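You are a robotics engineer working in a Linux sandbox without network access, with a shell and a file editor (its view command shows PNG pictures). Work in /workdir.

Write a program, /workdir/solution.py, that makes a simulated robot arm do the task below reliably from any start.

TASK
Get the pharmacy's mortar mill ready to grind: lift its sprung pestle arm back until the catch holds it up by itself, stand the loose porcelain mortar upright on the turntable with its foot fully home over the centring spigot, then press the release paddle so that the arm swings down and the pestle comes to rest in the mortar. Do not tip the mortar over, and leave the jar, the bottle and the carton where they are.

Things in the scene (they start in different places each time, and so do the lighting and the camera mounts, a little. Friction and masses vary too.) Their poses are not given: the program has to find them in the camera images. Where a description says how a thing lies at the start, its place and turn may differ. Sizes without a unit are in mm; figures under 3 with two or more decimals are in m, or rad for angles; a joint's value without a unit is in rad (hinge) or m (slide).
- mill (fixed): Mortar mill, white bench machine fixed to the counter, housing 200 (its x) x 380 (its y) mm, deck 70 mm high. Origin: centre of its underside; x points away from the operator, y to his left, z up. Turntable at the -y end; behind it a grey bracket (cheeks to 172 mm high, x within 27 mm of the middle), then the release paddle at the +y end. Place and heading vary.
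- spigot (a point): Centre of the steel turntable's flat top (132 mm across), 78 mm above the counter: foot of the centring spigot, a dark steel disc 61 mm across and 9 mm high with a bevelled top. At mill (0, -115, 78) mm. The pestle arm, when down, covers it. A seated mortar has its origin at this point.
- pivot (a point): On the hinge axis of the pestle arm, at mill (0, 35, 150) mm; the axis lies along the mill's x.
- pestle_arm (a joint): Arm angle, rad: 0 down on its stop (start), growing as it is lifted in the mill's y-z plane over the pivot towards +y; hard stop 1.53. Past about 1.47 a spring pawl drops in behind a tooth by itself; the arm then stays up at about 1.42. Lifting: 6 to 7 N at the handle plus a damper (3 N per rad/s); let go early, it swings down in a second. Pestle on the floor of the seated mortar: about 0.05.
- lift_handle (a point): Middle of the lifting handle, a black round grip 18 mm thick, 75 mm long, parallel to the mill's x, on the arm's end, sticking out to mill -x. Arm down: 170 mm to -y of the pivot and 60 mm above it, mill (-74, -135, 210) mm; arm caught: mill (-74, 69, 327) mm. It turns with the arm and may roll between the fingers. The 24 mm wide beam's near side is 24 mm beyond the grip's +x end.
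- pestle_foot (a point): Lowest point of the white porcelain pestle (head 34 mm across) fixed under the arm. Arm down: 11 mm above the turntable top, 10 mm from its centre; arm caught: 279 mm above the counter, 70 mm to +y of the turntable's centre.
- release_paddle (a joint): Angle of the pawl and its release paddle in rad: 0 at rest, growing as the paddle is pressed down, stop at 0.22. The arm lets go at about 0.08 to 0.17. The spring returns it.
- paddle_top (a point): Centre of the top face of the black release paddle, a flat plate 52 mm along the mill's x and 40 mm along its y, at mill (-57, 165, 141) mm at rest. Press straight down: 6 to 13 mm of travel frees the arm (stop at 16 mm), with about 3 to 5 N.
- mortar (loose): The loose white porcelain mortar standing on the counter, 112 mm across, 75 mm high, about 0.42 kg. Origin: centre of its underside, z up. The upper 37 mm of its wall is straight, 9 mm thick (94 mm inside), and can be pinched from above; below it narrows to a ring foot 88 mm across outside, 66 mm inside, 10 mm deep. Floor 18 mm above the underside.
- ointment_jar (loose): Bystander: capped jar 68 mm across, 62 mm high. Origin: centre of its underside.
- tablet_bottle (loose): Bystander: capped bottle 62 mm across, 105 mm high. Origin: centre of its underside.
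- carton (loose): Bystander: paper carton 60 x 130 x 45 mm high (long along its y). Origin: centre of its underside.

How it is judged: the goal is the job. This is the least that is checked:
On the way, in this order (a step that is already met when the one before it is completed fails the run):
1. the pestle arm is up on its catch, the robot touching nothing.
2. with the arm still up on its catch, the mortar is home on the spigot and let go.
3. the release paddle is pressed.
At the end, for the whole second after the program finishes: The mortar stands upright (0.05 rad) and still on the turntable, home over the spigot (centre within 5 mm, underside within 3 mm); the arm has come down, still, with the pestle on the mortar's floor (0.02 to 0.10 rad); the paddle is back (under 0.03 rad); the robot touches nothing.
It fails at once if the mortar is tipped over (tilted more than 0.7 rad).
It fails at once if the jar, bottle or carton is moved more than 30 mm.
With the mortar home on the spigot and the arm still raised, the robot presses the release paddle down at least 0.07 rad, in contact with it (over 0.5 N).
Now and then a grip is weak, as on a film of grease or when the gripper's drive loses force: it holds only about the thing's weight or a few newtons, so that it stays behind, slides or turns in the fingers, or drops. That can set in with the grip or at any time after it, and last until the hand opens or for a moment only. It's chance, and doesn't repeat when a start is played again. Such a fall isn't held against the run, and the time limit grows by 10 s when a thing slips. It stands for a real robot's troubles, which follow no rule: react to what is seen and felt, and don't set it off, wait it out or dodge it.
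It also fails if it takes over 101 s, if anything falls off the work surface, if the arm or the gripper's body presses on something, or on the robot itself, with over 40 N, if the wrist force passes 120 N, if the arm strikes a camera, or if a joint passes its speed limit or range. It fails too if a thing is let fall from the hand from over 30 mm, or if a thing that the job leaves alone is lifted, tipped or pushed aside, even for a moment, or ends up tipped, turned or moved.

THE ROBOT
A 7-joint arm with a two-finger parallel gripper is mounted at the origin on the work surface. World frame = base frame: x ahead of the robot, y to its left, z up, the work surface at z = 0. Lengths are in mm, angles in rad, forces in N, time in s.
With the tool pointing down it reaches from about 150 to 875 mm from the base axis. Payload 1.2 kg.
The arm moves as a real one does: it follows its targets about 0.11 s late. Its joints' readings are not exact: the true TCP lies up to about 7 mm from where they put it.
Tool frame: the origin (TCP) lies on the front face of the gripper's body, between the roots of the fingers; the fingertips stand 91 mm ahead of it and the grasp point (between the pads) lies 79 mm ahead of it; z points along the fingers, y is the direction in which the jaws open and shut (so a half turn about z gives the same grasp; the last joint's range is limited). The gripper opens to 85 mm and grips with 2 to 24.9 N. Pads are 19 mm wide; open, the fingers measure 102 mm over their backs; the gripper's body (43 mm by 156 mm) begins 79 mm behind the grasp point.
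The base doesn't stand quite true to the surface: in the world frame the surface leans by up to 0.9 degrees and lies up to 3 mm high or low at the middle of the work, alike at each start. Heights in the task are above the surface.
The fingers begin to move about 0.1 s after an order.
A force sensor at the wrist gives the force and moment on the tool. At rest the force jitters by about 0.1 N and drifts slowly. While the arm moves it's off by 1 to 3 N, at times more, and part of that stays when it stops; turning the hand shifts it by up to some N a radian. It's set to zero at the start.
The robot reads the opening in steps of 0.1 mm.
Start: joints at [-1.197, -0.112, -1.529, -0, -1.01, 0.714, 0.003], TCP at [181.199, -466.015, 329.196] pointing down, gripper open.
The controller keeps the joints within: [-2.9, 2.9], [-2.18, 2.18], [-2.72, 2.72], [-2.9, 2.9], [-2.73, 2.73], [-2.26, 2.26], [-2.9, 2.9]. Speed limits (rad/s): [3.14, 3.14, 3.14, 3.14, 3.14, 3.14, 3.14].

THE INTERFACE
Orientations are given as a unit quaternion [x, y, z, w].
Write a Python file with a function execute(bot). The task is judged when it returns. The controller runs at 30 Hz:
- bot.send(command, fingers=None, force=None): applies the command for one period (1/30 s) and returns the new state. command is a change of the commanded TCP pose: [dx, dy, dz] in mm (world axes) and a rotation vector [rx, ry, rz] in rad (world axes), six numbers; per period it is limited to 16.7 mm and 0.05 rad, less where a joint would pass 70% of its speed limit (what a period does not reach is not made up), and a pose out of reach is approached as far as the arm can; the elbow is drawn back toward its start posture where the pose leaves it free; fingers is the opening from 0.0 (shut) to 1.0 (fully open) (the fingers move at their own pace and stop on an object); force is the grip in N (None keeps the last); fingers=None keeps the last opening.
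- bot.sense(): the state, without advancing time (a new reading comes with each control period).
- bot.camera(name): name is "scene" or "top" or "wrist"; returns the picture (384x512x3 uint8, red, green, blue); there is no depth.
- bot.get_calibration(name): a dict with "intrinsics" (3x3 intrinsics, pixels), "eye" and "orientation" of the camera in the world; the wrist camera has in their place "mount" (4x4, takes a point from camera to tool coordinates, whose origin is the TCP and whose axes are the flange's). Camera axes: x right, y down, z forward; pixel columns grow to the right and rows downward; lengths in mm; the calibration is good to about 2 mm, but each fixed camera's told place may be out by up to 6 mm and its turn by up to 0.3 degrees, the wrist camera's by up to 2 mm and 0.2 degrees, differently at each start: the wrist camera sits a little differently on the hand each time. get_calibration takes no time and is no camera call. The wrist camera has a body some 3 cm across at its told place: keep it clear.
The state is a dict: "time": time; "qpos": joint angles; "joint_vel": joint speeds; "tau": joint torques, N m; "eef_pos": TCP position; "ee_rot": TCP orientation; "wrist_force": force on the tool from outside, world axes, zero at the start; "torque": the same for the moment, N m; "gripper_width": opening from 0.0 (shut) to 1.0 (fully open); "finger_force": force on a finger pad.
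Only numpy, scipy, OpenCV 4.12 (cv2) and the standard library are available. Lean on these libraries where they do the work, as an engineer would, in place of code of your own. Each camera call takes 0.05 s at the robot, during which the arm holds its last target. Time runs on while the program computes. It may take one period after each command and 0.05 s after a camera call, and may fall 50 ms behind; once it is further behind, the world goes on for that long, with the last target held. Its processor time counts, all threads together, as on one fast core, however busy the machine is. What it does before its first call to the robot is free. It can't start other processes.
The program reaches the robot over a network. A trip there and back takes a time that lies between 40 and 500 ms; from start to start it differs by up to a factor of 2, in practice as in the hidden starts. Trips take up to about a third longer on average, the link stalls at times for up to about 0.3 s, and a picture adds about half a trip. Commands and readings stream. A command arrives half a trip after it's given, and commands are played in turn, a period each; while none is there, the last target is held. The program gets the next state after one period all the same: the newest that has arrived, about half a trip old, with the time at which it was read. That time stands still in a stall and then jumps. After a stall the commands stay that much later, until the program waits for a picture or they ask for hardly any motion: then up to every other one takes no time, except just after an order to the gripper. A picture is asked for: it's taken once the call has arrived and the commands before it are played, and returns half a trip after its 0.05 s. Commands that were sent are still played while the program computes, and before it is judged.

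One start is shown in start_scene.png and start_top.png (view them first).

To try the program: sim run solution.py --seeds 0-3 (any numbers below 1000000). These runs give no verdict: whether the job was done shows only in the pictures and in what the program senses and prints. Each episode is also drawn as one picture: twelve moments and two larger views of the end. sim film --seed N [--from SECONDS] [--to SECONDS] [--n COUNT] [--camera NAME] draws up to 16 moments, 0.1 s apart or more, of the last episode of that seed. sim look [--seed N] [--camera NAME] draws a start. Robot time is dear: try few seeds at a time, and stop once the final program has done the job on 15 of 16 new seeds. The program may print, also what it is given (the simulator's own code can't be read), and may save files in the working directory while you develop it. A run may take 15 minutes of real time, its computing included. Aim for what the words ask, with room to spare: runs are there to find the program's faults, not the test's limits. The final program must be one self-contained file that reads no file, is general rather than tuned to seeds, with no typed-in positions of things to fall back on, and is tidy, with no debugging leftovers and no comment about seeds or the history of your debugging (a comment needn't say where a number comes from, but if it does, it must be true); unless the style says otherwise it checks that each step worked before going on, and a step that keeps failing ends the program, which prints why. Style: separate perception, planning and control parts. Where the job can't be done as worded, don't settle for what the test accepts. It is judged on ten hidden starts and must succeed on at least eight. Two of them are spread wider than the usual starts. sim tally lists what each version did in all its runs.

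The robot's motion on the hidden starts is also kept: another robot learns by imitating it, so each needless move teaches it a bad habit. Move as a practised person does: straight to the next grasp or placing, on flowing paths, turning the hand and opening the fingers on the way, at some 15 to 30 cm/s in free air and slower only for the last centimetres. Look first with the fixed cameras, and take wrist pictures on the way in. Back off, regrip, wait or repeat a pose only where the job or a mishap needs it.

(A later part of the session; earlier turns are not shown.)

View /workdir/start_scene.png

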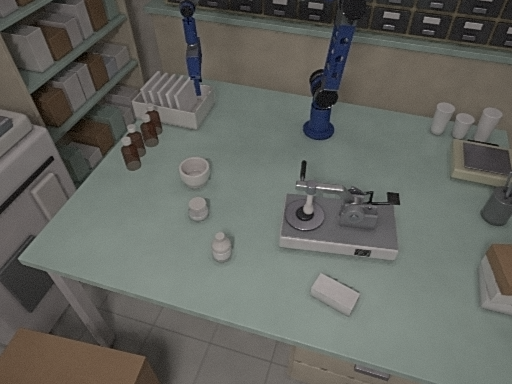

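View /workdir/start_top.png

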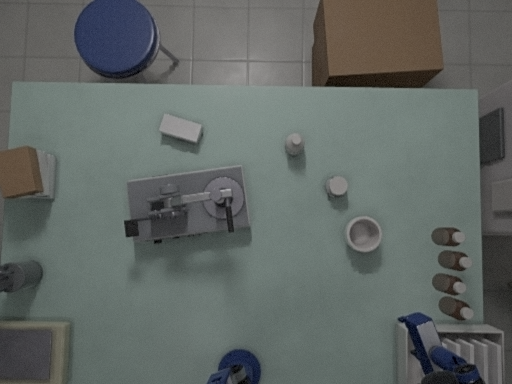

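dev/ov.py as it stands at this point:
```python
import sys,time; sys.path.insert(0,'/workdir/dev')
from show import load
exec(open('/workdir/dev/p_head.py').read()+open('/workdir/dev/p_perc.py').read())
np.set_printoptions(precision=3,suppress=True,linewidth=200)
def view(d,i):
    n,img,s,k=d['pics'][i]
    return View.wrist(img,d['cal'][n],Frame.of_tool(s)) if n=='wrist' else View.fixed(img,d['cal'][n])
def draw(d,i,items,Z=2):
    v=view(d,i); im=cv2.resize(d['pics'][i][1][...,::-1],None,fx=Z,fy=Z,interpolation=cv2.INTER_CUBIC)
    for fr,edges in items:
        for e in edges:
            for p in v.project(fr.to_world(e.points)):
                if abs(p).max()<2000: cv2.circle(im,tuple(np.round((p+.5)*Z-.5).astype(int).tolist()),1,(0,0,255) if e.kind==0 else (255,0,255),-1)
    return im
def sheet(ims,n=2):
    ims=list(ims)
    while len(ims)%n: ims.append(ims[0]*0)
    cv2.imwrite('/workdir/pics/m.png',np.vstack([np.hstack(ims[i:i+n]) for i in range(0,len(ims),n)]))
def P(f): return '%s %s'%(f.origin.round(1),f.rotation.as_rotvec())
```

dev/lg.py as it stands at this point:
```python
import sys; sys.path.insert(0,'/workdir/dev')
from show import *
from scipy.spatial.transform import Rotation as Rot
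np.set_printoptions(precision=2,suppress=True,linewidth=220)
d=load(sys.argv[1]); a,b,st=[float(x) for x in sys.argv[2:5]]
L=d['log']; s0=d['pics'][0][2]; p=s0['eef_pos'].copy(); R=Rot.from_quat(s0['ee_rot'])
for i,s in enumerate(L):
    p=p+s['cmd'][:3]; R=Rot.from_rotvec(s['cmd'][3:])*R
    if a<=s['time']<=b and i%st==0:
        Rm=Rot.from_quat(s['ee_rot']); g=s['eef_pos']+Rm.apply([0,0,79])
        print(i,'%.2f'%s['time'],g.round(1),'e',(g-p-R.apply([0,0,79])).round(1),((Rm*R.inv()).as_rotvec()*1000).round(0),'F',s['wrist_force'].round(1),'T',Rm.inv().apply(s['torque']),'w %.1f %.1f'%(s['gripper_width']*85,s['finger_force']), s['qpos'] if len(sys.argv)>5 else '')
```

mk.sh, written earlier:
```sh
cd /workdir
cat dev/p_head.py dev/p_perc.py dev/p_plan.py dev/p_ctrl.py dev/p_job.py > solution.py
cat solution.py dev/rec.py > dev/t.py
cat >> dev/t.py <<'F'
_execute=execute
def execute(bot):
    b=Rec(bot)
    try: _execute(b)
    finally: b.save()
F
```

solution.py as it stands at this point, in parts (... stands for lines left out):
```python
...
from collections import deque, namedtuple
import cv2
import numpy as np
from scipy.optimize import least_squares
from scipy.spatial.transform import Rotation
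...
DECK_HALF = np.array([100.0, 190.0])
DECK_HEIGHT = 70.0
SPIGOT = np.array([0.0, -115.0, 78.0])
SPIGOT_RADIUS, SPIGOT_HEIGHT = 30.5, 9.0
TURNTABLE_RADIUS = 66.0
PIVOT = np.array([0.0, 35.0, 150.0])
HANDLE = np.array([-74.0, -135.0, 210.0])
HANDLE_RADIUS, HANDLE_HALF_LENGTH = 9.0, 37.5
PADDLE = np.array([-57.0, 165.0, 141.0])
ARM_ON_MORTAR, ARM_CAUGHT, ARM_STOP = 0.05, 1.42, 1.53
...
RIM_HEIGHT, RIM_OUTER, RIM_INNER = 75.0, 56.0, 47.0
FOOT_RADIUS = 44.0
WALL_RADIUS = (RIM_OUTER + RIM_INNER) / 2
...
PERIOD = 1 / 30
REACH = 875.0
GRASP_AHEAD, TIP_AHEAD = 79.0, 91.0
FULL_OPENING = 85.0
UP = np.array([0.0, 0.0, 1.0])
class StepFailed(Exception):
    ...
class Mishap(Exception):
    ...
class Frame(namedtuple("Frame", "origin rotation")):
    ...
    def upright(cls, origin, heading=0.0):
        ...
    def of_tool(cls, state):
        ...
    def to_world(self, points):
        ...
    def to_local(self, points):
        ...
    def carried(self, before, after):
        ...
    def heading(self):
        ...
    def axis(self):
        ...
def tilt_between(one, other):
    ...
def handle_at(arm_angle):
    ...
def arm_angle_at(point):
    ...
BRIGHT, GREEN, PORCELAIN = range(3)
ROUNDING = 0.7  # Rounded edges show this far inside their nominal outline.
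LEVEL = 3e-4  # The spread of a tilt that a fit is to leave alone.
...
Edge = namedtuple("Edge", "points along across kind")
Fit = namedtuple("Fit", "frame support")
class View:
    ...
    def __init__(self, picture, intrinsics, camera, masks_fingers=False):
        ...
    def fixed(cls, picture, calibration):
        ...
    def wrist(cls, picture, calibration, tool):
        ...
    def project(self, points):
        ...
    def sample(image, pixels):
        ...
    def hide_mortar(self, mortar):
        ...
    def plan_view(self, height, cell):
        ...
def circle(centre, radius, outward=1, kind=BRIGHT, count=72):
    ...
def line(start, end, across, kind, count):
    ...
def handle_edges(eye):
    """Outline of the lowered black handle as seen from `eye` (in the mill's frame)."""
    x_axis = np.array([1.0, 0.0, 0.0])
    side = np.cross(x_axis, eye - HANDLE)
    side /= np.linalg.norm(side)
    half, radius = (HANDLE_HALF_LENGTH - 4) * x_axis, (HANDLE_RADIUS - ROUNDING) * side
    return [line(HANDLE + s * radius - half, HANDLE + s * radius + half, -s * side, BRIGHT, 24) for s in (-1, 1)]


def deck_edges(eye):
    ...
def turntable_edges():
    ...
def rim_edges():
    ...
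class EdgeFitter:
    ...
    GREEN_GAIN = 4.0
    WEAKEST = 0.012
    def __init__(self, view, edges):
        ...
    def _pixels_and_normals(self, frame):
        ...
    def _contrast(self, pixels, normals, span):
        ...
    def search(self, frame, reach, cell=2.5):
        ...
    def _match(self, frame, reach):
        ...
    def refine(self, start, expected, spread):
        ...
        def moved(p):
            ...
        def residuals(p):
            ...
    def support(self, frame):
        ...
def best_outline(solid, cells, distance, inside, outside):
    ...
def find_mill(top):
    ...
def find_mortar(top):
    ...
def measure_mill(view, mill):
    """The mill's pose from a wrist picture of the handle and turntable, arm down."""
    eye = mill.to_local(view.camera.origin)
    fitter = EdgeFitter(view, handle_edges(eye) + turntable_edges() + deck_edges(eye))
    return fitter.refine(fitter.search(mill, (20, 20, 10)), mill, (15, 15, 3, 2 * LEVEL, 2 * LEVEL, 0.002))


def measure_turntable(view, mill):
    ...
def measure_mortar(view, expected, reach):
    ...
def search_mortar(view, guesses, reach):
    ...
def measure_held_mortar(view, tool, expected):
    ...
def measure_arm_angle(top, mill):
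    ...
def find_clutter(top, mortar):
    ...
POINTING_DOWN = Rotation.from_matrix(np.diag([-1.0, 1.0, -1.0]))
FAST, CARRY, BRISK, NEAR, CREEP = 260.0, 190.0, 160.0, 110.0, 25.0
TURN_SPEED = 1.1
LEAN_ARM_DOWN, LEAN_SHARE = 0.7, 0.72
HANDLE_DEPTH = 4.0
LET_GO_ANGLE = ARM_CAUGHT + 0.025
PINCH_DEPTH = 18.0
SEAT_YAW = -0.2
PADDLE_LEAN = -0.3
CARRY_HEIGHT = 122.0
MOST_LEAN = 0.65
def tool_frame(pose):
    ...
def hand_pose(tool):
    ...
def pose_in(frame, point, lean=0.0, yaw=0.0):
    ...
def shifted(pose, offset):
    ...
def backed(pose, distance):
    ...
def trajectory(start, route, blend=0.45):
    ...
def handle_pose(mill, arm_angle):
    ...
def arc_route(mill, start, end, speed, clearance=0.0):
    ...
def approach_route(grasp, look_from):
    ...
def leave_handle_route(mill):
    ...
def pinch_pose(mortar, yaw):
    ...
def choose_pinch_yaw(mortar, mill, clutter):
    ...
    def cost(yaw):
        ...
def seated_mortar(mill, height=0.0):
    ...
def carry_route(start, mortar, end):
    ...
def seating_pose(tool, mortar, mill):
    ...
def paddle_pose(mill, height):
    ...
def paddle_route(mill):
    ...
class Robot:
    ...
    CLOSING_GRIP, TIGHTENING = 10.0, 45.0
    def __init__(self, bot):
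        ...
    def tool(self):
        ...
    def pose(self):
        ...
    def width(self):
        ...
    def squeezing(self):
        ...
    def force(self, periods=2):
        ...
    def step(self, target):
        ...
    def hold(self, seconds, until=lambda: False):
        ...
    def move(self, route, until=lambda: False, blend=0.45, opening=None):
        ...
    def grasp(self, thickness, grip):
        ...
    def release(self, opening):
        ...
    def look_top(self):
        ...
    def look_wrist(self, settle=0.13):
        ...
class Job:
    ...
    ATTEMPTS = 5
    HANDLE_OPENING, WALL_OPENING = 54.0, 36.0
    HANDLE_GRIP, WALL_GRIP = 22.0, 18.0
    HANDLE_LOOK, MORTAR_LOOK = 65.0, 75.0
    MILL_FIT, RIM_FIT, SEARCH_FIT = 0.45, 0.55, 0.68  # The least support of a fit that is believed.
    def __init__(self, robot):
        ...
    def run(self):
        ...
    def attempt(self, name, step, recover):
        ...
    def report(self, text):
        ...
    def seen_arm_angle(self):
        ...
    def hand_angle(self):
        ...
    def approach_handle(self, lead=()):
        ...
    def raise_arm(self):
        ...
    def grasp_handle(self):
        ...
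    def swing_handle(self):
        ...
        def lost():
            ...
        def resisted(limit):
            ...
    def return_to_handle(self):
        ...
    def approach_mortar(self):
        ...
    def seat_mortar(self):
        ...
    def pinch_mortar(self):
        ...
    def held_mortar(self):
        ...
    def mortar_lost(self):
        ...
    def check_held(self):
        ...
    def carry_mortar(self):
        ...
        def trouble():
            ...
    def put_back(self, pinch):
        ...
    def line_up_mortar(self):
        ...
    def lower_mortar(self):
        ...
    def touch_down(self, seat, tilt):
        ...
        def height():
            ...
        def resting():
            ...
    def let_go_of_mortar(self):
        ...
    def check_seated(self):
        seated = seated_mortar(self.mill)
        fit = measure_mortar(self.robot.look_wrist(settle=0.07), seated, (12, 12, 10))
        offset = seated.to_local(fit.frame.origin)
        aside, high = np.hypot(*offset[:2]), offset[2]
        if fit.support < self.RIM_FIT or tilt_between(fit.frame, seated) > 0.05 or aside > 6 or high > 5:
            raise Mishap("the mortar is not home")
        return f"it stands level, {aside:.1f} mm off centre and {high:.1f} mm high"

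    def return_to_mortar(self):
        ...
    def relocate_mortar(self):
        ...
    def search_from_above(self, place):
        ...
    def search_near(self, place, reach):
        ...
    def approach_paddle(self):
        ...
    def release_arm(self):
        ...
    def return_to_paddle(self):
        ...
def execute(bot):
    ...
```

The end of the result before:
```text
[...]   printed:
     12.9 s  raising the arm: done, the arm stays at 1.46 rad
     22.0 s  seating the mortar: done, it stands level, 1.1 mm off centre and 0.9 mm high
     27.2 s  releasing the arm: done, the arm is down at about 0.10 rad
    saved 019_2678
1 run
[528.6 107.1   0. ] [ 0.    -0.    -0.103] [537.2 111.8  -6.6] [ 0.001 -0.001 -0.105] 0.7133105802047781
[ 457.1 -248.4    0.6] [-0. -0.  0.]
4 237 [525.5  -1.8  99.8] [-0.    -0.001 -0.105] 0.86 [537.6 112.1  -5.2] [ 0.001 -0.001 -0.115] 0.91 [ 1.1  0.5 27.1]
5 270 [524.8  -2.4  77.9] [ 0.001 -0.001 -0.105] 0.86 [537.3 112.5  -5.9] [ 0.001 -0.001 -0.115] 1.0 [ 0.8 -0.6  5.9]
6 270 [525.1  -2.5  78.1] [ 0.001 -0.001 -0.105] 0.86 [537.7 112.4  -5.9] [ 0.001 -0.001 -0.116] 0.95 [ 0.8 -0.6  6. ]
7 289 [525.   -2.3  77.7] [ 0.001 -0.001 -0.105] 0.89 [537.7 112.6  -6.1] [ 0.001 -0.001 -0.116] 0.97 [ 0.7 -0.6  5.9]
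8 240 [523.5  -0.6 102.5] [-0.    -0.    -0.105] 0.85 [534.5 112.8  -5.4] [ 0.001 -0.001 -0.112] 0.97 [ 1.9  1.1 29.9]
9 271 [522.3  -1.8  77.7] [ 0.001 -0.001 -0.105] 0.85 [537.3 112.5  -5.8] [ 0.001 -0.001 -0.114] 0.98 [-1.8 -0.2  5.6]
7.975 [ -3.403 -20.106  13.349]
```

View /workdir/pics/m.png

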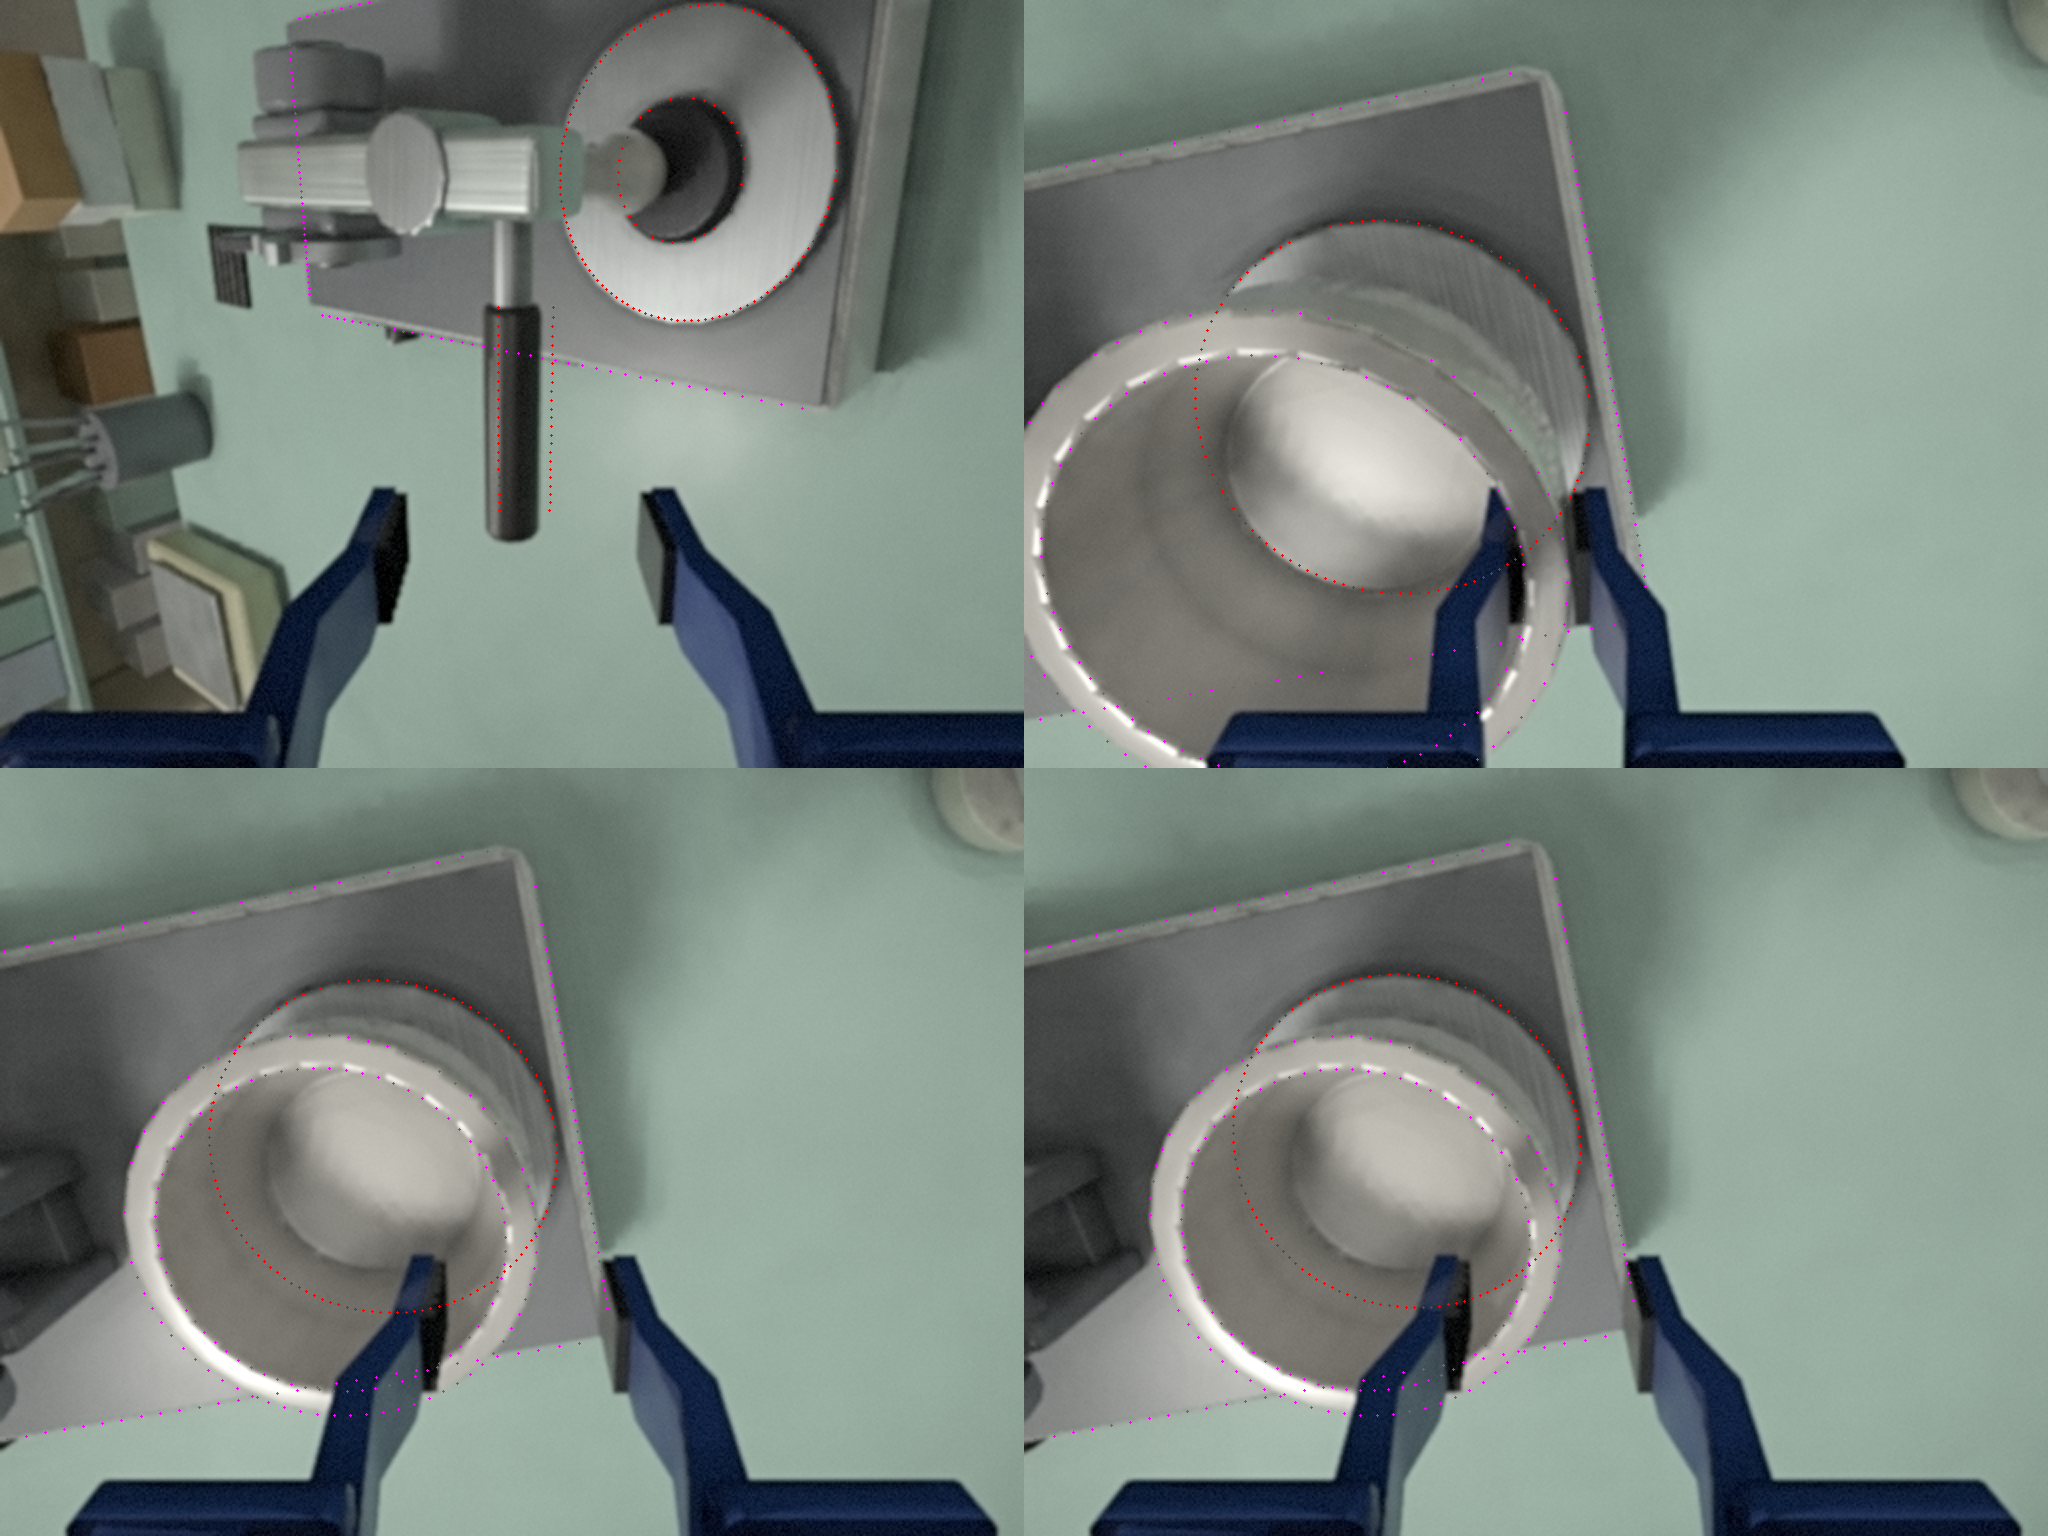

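```bash
cd /workdir/dev; cat > o11.py <<'E'
from ov import *
import glob
def mm(view,mill,n,zr,tilt,zs,cell=2.5):
    eye=mill.to_local(view.camera.origin); F=EdgeFitter(view,handle_edges(eye)*n+turntable_edges()+deck_edges(eye))
    f=F.refine(F.search(mill,(20,20,zr),cell),mill,(15,15,zs,tilt,tilt,.002)); return f,EdgeFitter(view,handle_edges(eye)).support(f.frame)
D=[load(k) for k in range(1,20)]; V=[(view(d,1),find_mill(view(d,0))) for d in D]
for a in ((1,10,6e-4,3),(2,10,6e-4,3),(2,10,6e-4,1),(2,10,15e-4,1),(3,10,1e-3,1.5)):
    R=[mm(v,m,*a) for v,m in V]; print(a)
    print(' z ',np.array([f.frame.origin[2] for f,h in R]).round(1)); print(' hs',np.array([h for f,h in R]).round(1)); print(' s ',np.array([f.support for f,h in R]).round(2)); print(' roll',np.array([f.frame.rotation.as_rotvec()[0]*1e3 for f,h in R]).round(0))
E
python3 o11.py; python3 lg.py 18 2.6 3.7 1
```

```text
(1, 10, 0.0006, 3)
 z  [-0.9 -0.5 -3.1  0.3 -1.5 -1.  -0.3  0.3  0.2 -0.4 -1.6 -1.6 -0.2 -1.  -1.5 -2.1  0.2 -6.6 -1.9]
 hs [1.  1.  1.  1.  1.  1.  1.  1.  1.  1.  1.  1.  1.  1.  1.  1.  1.  0.5 1. ]
 s  [0.75 0.74 0.83 0.74 0.7  0.73 0.68 0.64 0.76 0.78 0.77 0.77 0.68 0.73 0.76 0.76 0.71 0.71 0.78]
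 roll [-1. -1. -2. -1. -2. -2. -1. -1. -1. -1. -1. -1. -1. -2. -1. -1. -1.  1. -2.]
(2, 10, 0.0006, 3)
 z  [-0.7 -0.2 -2.3  0.6  0.4 -0.4 -0.   0.4  0.2 -0.2 -1.3 -1.3 -0.1 -0.5 -1.2 -1.8  0.5  0.4 -1.1]
 hs [1. 1. 1. 1. 1. 1. 1. 1. 1. 1. 1. 1. 1. 1. 1. 1. 1. 1. 1.]
 s  [0.78 0.77 0.84 0.76 0.7  0.77 0.72 0.67 0.79 0.81 0.79 0.79 0.72 0.77 0.79 0.81 0.75 0.73 0.79]
 roll [-1. -1. -2. -1. -2. -2. -1. -1. -2. -1. -1. -1. -1. -2. -2. -1. -1. -2. -2.]
(2, 10, 0.0006, 1)
 z  [-0.7 -0.2 -1.8  0.5  0.3 -0.3 -0.   0.3  0.3 -0.2 -1.1 -1.1 -0.1 -0.4 -1.  -1.5  0.5  0.3 -0.9]
 hs [1. 1. 1. 1. 1. 1. 1. 1. 1. 1. 1. 1. 1. 1. 1. 1. 1. 1. 1.]
 s  [0.78 0.78 0.82 0.77 0.7  0.76 0.71 0.68 0.79 0.81 0.78 0.78 0.71 0.77 0.78 0.79 0.76 0.73 0.77]
 roll [-1. -1. -2. -1. -2. -2. -1. -1. -2. -1. -1. -1. -1. -2. -1. -1. -1. -2. -2.]
(2, 10, 0.0015, 1)
 z  [-1.5 -1.5 -3.3 -0.9 -2.4 -2.4 -1.7 -1.3 -0.9 -1.8 -2.5 -2.5 -1.5 -2.3 -2.6 -3.  -1.3 -1.6 -2.7]
 hs [1. 1. 1. 1. 1. 1. 1. 1. 1. 1. 1. 1. 1. 1. 1. 1. 1. 1. 1.]
 s  [0.82 0.81 0.87 0.78 0.75 0.81 0.77 0.72 0.81 0.83 0.81 0.81 0.77 0.81 0.81 0.81 0.78 0.77 0.83]
 roll [-5. -7. -8. -7. -9. -9. -7. -7. -6. -8. -7. -7. -7. -9. -7. -7. -8. -8. -8.]
(3, 10, 0.001, 1.5)
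 z  [-1.2 -1.  -2.9  0.1 -0.5 -1.2 -0.9 -0.2 -0.6 -1.  -1.9 -1.9 -0.9 -1.1 -1.9 -2.6 -0.3 -0.5 -2.1]
 hs [1. 1. 1. 1. 1. 1. 1. 1. 1. 1. 1. 1. 1. 1. 1. 1. 1. 1. 1.]
 s  [0.83 0.82 0.88 0.8  0.76 0.81 0.78 0.73 0.84 0.85 0.83 0.83 0.79 0.8  0.83 0.83 0.79 0.78 0.84]
 roll [-3. -4. -6. -4. -5. -5. -4. -4. -4. -4. -4. -4. -4. -5. -4. -4. -4. -5. -6.]
69 2.62 [434.9 -77.  278.5] e [ -2.2 -17.5  21. ] [-16. -10.  -2.] F [0.5 1.8 1.1] T [ 0.33 -0.04  0.04] w 53.9 0.0 
70 2.66 [436.2 -72.7 274.7] e [ -0.9 -13.7  17.7] [-13. -10.   1.] F [0.7 1.2 1.2] T [ 0.32 -0.03  0.05] w 53.9 0.0 
71 2.69 [436.6 -69.4 271.5] e [ -0.5 -10.6  14.7] [-10.  -9.   3.] F [0.7 2.  0.4] T [ 0.31 -0.01  0.04] w 53.9 0.0 
72 2.73 [437.1 -66.9 268. ] e [-0.  -8.2 11.3] [-8. -8.  3.] F [ 1.   1.4 -0.1] T [ 0.32 -0.02  0.04] w 53.9 0.0 
73 2.74 [437.2 -65.9 266.4] e [ 0.1 -7.2  9.7] [-8. -7.  3.] F [ 0.9  1.2 -0.2] T [ 0.34 -0.02  0.04] w 53.9 0.0 
74 2.79 [437.4 -63.1 262.6] e [ 0.3 -4.4  6. ] [-6. -5.  2.] F [0.1 1.3 0.3] T [ 0.34 -0.02  0.05] w 53.9 0.0 
75 2.83 [437.5 -61.8 260.9] e [ 0.4 -3.1  4.2] [-5. -5.  2.] F [0.3 1.4 0.3] T [ 0.34 -0.01  0.04] w 53.9 0.0 
76 2.85 [437.6 -61.2 260. ] e [ 0.5 -2.4  3.3] [-4. -5.  1.] F [0.2 2.  0.7] T [ 0.34 -0.02  0.05] w 53.9 0.0 
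77 2.89 [437.8 -60.5 259. ] e [ 0.7 -1.7  2.3] [-4. -5.  0.] F [ 0.1  1.3 -0.1] T [ 0.34 -0.02  0.04] w 53.9 0.0 
78 3.27 [437.9 -61.2 258.8] e [ 0.8 -2.5  2.1] [-4. -6. -6.] F [0.5 1.3 0.4] T [ 0.34 -0.01  0.03] w 53.9 0.0 
79 3.30 [437.8 -61.5 258.8] e [ 0.7 -2.9  2.2] [-4. -6. -7.] F [0.6 1.3 0.4] T [ 0.34 -0.02  0.04] w 53.9 0.0 
80 3.34 [437.7 -61.9 258.8] e [ 0.6 -3.5  2.4] [-4. -6. -8.] F [0.4 1.7 0.3] T [ 0.34 -0.02  0.04] w 53.9 0.0 
81 3.37 [437.7 -62.2 258.8] e [ 0.5 -4.1  2.8] [-4. -6. -8.] F [0.2 1.2 0.6] T [ 0.34 -0.01  0.04] w 53.9 0.0 
82 3.40 [437.8 -62.1 258.7] e [ 0.4 -4.6  3.5] [-4. -7. -8.] F [0.8 1.6 0.2] T [ 0.34 -0.03  0.04] w 53.9 0.0 
83 3.43 [437.9 -61.7 258.8] e [ 0.2 -5.   4.6] [-4. -7. -7.] F [0.7 1.6 0.3] T [ 0.33 -0.02  0.06] w 53.9 0.0 
84 3.46 [437.8 -61.4 258.8] e [-0.1 -5.8  6.1] [-4. -7. -7.] F [0.6 1.9 0.6] T [ 0.32 -0.    0.05] w 53.9 0.0 
85 3.50 [437.9 -61.2 258.8] e [-0.3 -7.   7.7] [-4. -7. -6.] F [0.5 1.6 0.3] T [ 0.34 -0.03  0.04] w 53.9 0.0 
86 3.53 [437.8 -60.9 258.6] e [-0.9 -8.5  9.7] [-4. -7. -6.] F [0.4 1.4 0.6] T [ 0.35 -0.02  0.04] w 53.9 0.0 
87 3.56 [437.9 -60.6 258.5] e [ -1.3 -10.1  12. ] [-4. -7. -6.] F [0.4 1.3 0.3] T [ 0.34 -0.03  0.06] w 53.9 0.0 
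88 3.61 [438.2 -59.8 257.7] e [ -1.6 -11.4  13.8] [-5. -7. -5.] F [0.6 1.4 0.9] T [ 0.34 -0.02  0.05] w 53.9 0.0 
89 3.63 [438.3 -59.2 257.2] e [ -2. -13.  16.] [-5. -8. -5.] F [0.2 0.8 0.8] T [ 0.33 -0.01  0.05] w 53.9 0.0 
90 3.67 [438.6 -58.2 256.2] e [ -2.3 -14.3  17.8] [-5. -8. -5.] F [0.4 1.2 1.3] T [ 0.34 -0.01  0.04] w 53.9 0.0 
91 3.70 [438.9 -57.  254.8] e [ -2.5 -15.3  19.3] [-5. -8. -4.] F [0.3 1.4 0.9] T [ 0.34 -0.02  0.03] w 53.9 0.0
```

```bash
cd /workdir/dev; sed -i 's/-s \* side, BRIGHT, 24)/-s * side, BRIGHT, 48)/; s/(15, 15, 3, 2 \* LEVEL/(15, 15, 1.5, 2 * LEVEL/' p_perc.py; sed -i 's/aside > 6 or high > 5/aside > 6 or high > 6/' p_job.py; python3 - <<'E'
from ov import *
rng=np.random.default_rng(0); out=[]
for k in range(1,20):
    d=load(k); v=view(d,1); m=find_mill(view(d,0)); ref=measure_mill(v,m).frame
    for _ in range(10):
        g=Frame.upright(np.r_[ref.origin[:2]+rng.uniform(-17,17,2),rng.uniform(-3,3)],m.heading+rng.normal()*.006); f=measure_mill(v,g).frame
        out.append([np.linalg.norm(f.to_world(HANDLE)-ref.to_world(HANDLE)),abs(f.origin[2]-ref.origin[2])])
print(np.sort(out,axis=0)[[95,180,187,188,189]])
E
cd ..; bash dev/mk.sh; sim run solution.py --seeds 2000-2007 | grep -v -e drawn -e printed
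```

```text
[[0.453 0.341]
 [1.788 1.452]
 [2.218 1.704]
 [2.334 1.854]
 [2.618 2.056]]
seed 2000: ran (27.76 s, 0.17 s of it while the program computed)
  peaks (forces smoothed over 0.04 s; joint_speed as a share of its limit): {'wrist_N': 12.15, 'joint_speed': 0.34}
     12.2 s  raising the arm: done, the arm stays at 1.46 rad
     21.2 s  seating the mortar: done, it stands level, 0.3 mm off centre and -1.7 mm high
     26.4 s  releasing the arm: done, the arm is down at about 0.08 rad
seed 2001: ran (25.73 s, 0.15 s of it while the program computed)
  peaks (forces smoothed over 0.04 s; joint_speed as a share of its limit): {'wrist_N': 12.02, 'joint_speed': 0.33}
     11.4 s  raising the arm: done, the arm stays at 1.46 rad
     19.1 s  seating the mortar: done, it stands level, 1.0 mm off centre and -2.0 mm high
     24.4 s  releasing the arm: done, the arm is down at about 0.08 rad
seed 2002: ran (27.03 s, 0.13 s of it while the program computed)
  peaks (forces smoothed over 0.04 s; joint_speed as a share of its limit): {'wrist_N': 13.04, 'joint_speed': 0.29}
     12.1 s  raising the arm: done, the arm stays at 1.46 rad
     20.5 s  seating the mortar: done, it stands level, 1.0 mm off centre and 0.1 mm high
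     25.7 s  releasing the arm: done, the arm is down at about 0.08 rad
seed 2003: ran (27.45 s, 0.17 s of it while the program computed)
  peaks (forces smoothed over 0.04 s; joint_speed as a share of its limit): {'wrist_N': 16.42, 'joint_speed': 0.31}
     12.1 s  raising the arm: done, the arm stays at 1.46 rad
     20.9 s  seating the mortar: done, it stands level, 1.0 mm off centre and -0.7 mm high
     26.1 s  releasing the arm: done, the arm is down at about 0.08 rad
seed 2004: ran (25.02 s, 0.15 s of it while the program computed)
  peaks (forces smoothed over 0.04 s; joint_speed as a share of its limit): {'wrist_N': 11.62, 'joint_speed': 0.31}
     11.2 s  raising the arm: done, the arm stays at 1.46 rad
     18.6 s  seating the mortar: done, it stands level, 0.3 mm off centre and -1.8 mm high
     23.7 s  releasing the arm: done, the arm is down at about 0.08 rad
seed 2005: ran (27.72 s, 0.17 s of it while the program computed)
  peaks (forces smoothed over 0.04 s; joint_speed as a share of its limit): {'wrist_N': 11.93, 'joint_speed': 0.31}
     12.2 s  raising the arm: done, the arm stays at 1.46 rad
     21.2 s  seating the mortar: done, it stands level, 2.6 mm off centre and 0.6 mm high
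     26.4 s  releasing the arm: done, the arm is down at about 0.08 rad
seed 2006: ran (27.38 s, 0.17 s of it while the program computed)
  peaks (forces smoothed over 0.04 s; joint_speed as a share of its limit): {'wrist_N': 15.24, 'joint_speed': 0.3}
     12.2 s  raising the arm: done, the arm stays at 1.46 rad
     20.9 s  seating the mortar: done, it stands level, 1.5 mm off centre and 0.7 mm high
     26.0 s  releasing the arm: done, the arm is down at about 0.10 rad
seed 2007: ran (27.82 s, 0.17 s of it while the program computed)
  peaks (forces smoothed over 0.04 s; joint_speed as a share of its limit): {'wrist_N': 11.73, 'joint_speed': 0.3}
     12.1 s  raising the arm: done, the arm stays at 1.46 rad
     21.2 s  seating the mortar: done, it stands level, 0.4 mm off centre and -0.1 mm high
     26.5 s  releasing the arm: done, the arm is down at about 0.10 rad
8 run
```

```bash
cd /workdir; sim run solution.py --seeds 2008-2015 | grep -v -e drawn -e printed; python3 - <<'E'
import cv2,glob,numpy as np,subprocess
rows=[]
for s in range(2000,2016):
    f=sorted(glob.glob(f'pics/film_*_{s}.png'))[-1]; end=cv2.resize(cv2.imread(f)[675:,600:],(512,384),interpolation=cv2.INTER_AREA)
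    p=subprocess.run(['sim','look','--seed',str(s),'--camera','top'],capture_output=True,text=True).stdout.split()[-1]; st=cv2.imread(p)
    def blobs(i):
        i=cv2.GaussianBlur(i.astype(np.float32),(0,0),1); m=((i[...,1]-i[...,2])/(i.mean(2)+30)<.03).astype(np.uint8)
        n,l,st_,c=cv2.connectedComponentsWithStats(m); return np.array([c[k] for k in range(1,n) if 250<st_[k,4]<1200 and 100<c[k][0]<420 and 90<c[k][1]<300])
    a,b=blobs(st),blobs(end); d=np.array([x-a[np.linalg.norm(a-x,axis=1).argmin()] for x in b]); print(s,len(b),np.round(np.linalg.norm(d-np.median(d,0),axis=1)*3.1,1))
    rows.append(cv2.resize(end[90:310,110:420],None,fx=1.5,fy=1.5))
cv2.imwrite('pics/end0.png',np.vstack([np.hstack(rows[i:i+4]) for i in range(0,16,4)]))
E
sim tally | tail -25
```

View /workdir/pics/end0.png

```text
seed 2008: ran (26.74 s, 0.18 s of it while the program computed)
  peaks (forces smoothed over 0.04 s; joint_speed as a share of its limit): {'wrist_N': 18.57, 'joint_speed': 0.3}
     12.2 s  raising the arm: done, the arm stays at 1.46 rad
     20.2 s  seating the mortar: done, it stands level, 0.6 mm off centre and -0.8 mm high
     25.4 s  releasing the arm: done, the arm is down at about 0.10 rad
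seed 2009: ran (27.39 s, 0.17 s of it while the program computed)
  peaks (forces smoothed over 0.04 s; joint_speed as a share of its limit): {'wrist_N': 22.09, 'joint_speed': 0.31}
     12.4 s  raising the arm: done, the arm stays at 1.46 rad
     20.8 s  seating the mortar: done, it stands level, 0.9 mm off centre and 0.0 mm high
     26.0 s  releasing the arm: done, the arm is down at about 0.08 rad
seed 2010: ran (27.06 s, 0.18 s of it while the program computed)
  peaks (forces smoothed over 0.04 s; joint_speed as a share of its limit): {'wrist_N': 13.64, 'joint_speed': 0.39}
     12.1 s  raising the arm: done, the arm stays at 1.46 rad
     20.6 s  seating the mortar: done, it stands level, 1.0 mm off centre and -1.8 mm high
     25.7 s  releasing the arm: done, the arm is down at about 0.06 rad
seed 2011: ran (27.31 s, 0.23 s of it while the program computed)
  peaks (forces smoothed over 0.04 s; joint_speed as a share of its limit): {'wrist_N': 11.77, 'joint_speed': 0.3}
     12.0 s  raising the arm: done, the arm stays at 1.46 rad
     20.9 s  seating the mortar: done, it stands level, 0.7 mm off centre and -0.4 mm high
     26.0 s  releasing the arm: done, the arm is down at about 0.08 rad
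seed 2012: ran (24.55 s, 0.2 s of it while the program computed)
  peaks (forces smoothed over 0.04 s; joint_speed as a share of its limit): {'wrist_N': 11.74, 'joint_speed': 0.42}
     10.9 s  raising the arm: done, the arm stays at 1.46 rad
     18.1 s  seating the mortar: done, it stands level, 0.4 mm off centre and 0.5 mm high
     23.2 s  releasing the arm: done, the arm is down at about 0.08 rad
seed 2013: ran (24.71 s, 0.17 s of it while the program computed)
  peaks (forces smoothed over 0.04 s; joint_speed as a share of its limit): {'wrist_N': 11.69, 'joint_speed': 0.33}
     11.1 s  raising the arm: done, the arm stays at 1.46 rad
     18.3 s  seating the mortar: done, it stands level, 0.6 mm off centre and 0.0 mm high
     23.4 s  releasing the arm: done, the arm is down at about 0.10 rad
seed 2014: ran (27.82 s, 0.23 s of it while the program computed)
  peaks (forces smoothed over 0.04 s; joint_speed as a share of its limit): {'wrist_N': 21.39, 'joint_speed': 0.29}
     12.6 s  raising the arm: done, the arm stays at 1.44 rad
     21.4 s  seating the mortar: done, it stands level, 2.1 mm off centre and -0.6 mm high
     26.5 s  releasing the arm: done, the arm is down at about 0.08 rad
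seed 2015: ran (26.3 s, 0.21 s of it while the program computed)
  peaks (forces smoothed over 0.04 s; joint_speed as a share of its limit): {'wrist_N': 11.64, 'joint_speed': 0.33}
     11.5 s  raising the arm: done, the arm stays at 1.44 rad
     19.9 s  seating the mortar: done, it stands level, 0.6 mm off centre and -0.9 mm high
     24.9 s  releasing the arm: done, the arm is down at about 0.08 rad
8 run
2000 2 [7. 7.]
2001 4 [  4.1  12.7 315.9   9.8]
2002 2 [8.6 8.6]
2003 4 [13.2  4.6  4.6 10.9]
2004 2 [9.2 9.2]
2005 3 [2.  7.9 5.9]
2006 4 [  8.9   1.1   6.3 352.8]
2007 3 [0.1 7.2 7.2]
2008 2 [8.8 8.8]
2009 3 [ 6.6  0.9 13.3]
2010 3 [1.8 8.3 5.6]
2011 4 [  2.6   9.6 290.5   6.4]
2012 4 [  9.9   1.5 295.6   8. ]
2013 2 [8. 8.]
2014 3 [8.3 1.6 6.4]
2015 4 [ 10.9   2.1   4.3 328.2]
versions 1-5: 10 runs
version 6, dev/ti16.py: 1 runs, on seeds 16; peak wrist force 15 N, highest fall 5 mm, largest shift of a thing to be left alone 1 mm
version 7, dev/ti72.py: 1 runs, on seeds 72; peak wrist force 12 N, highest fall 0 mm, largest shift of a thing to be left alone 0 mm
version 8, dev/ti18.py: 1 runs, on seeds 18; peak wrist force 14 N, highest fall 32 mm, largest shift of a thing to be left alone 0 mm
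version 9, dev/ti21.py: 1 runs, on seeds 21; peak wrist force 51 N, highest fall 12 mm, largest shift of a thing to be left alone 0 mm
version 10, dev/ti21.py: 1 runs, on seeds 21; peak wrist force 13 N, highest fall 0 mm, largest shift of a thing to be left alone 0 mm
version 11, dev/t.py: 2 runs, on seeds 7-8; peak wrist force 13 N, highest fall 0 mm, largest shift of a thing to be left alone 0 mm
version 12, dev/ti79.py: 1 runs, on seeds 79; peak wrist force 18 N, highest fall 38 mm, largest shift of a thing to be left alone 0 mm
version 13, dev/ti30.py: 1 runs, on seeds 30; peak wrist force 12 N, highest fall 0 mm, largest shift of a thing to be left alone 0 mm
version 14, dev/ti62.py: 1 runs, on seeds 62; peak wrist force 12 N, highest fall 0 mm, largest shift of a thing to be left alone 0 mm
version 15, solution.py: 16 runs, on seeds 1000-1015; peak wrist force 25 N, highest fall 0 mm, largest shift of a thing to be left alone 0 mm
version 16, dev/t.py: 2 runs, on seeds 1009,1011; peak wrist force 24 N, highest fall 0 mm, largest shift of a thing to be left alone 0 mm
version 17, solution.py as it stands: 16 runs, on seeds 2000-2015; peak wrist force 22 N, highest fall 0 mm, largest shift of a thing to be left alone 0 mm
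```

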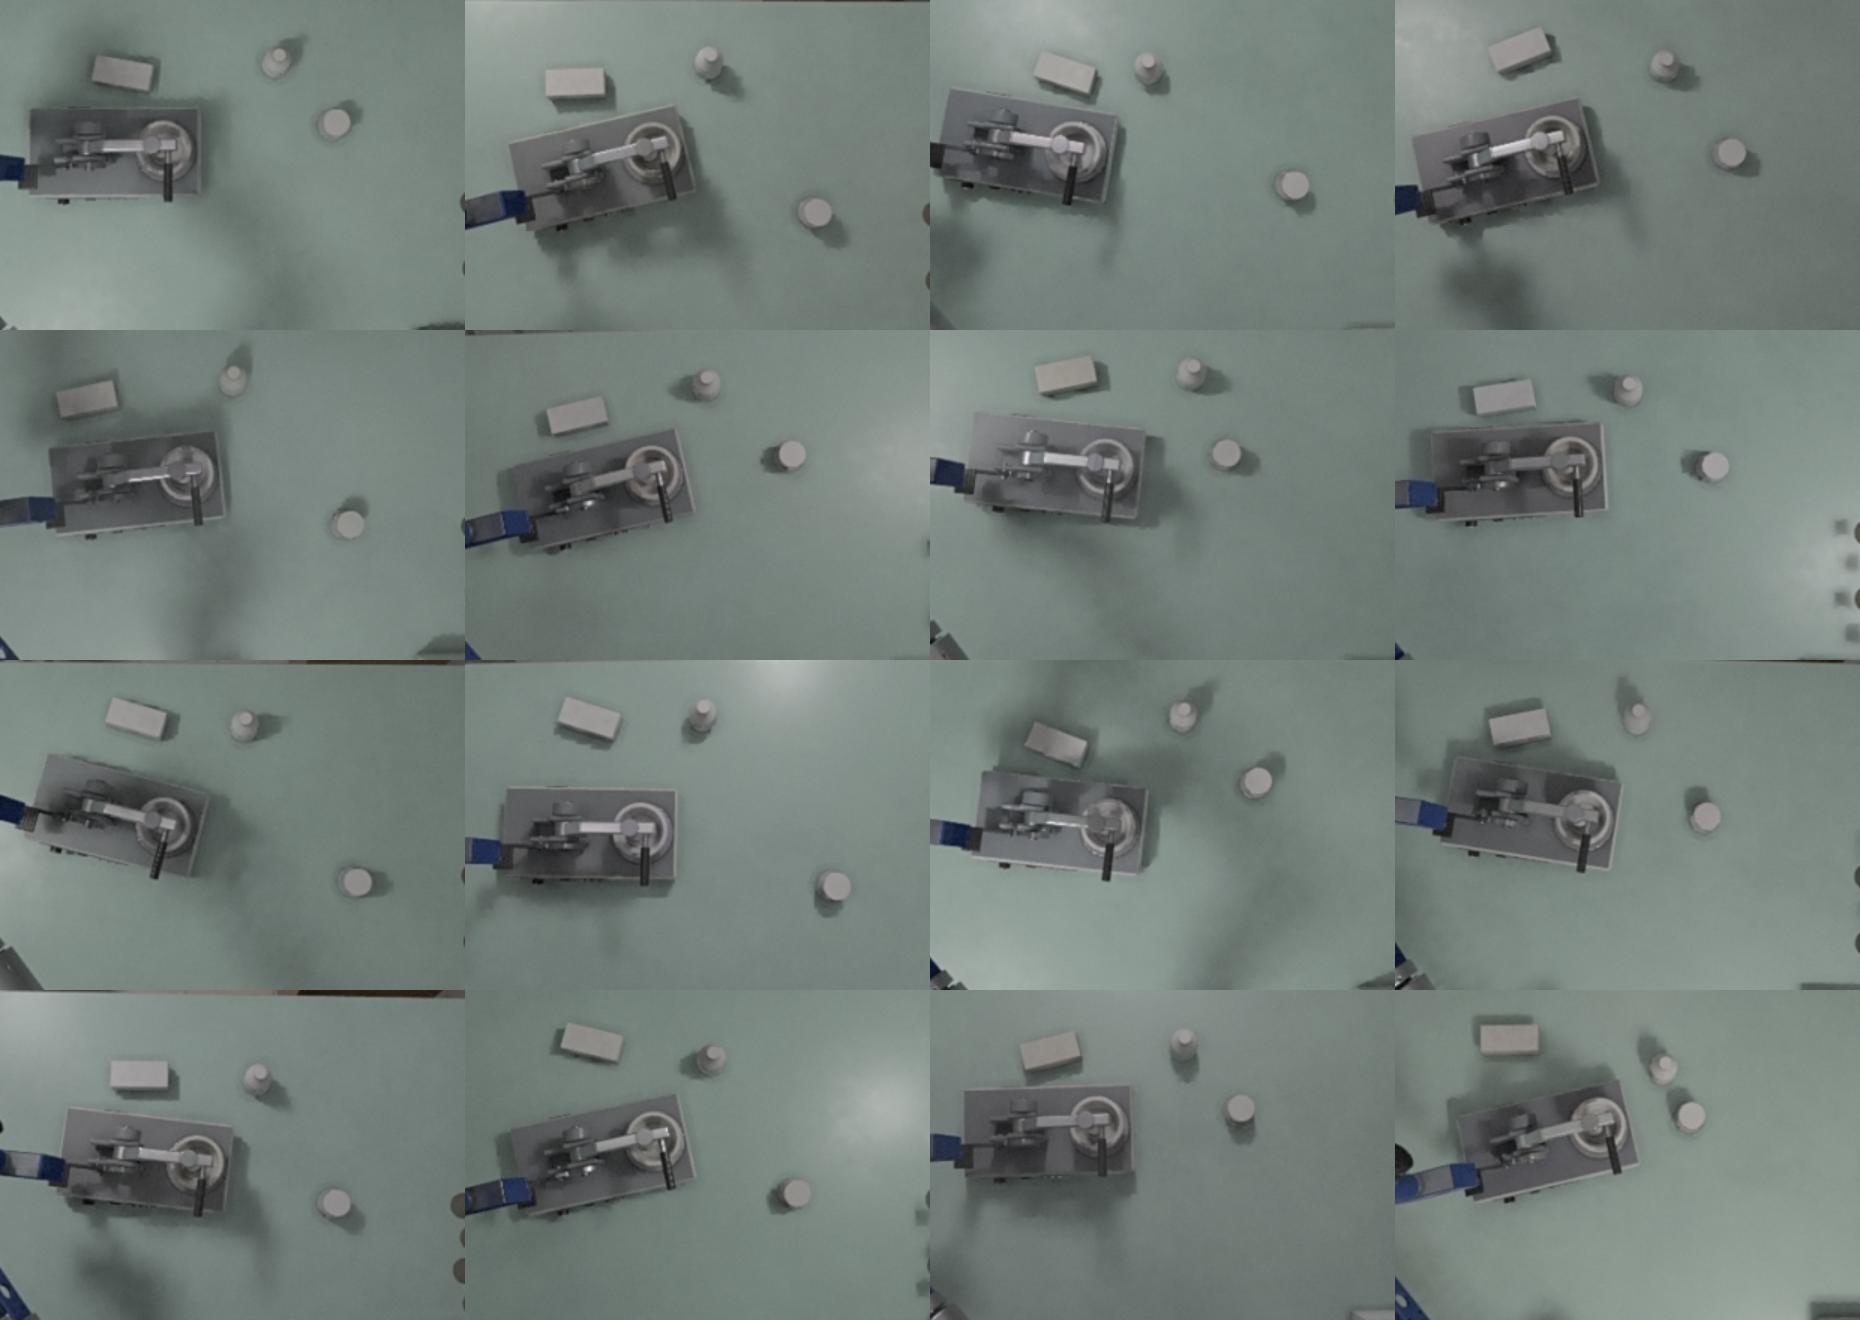

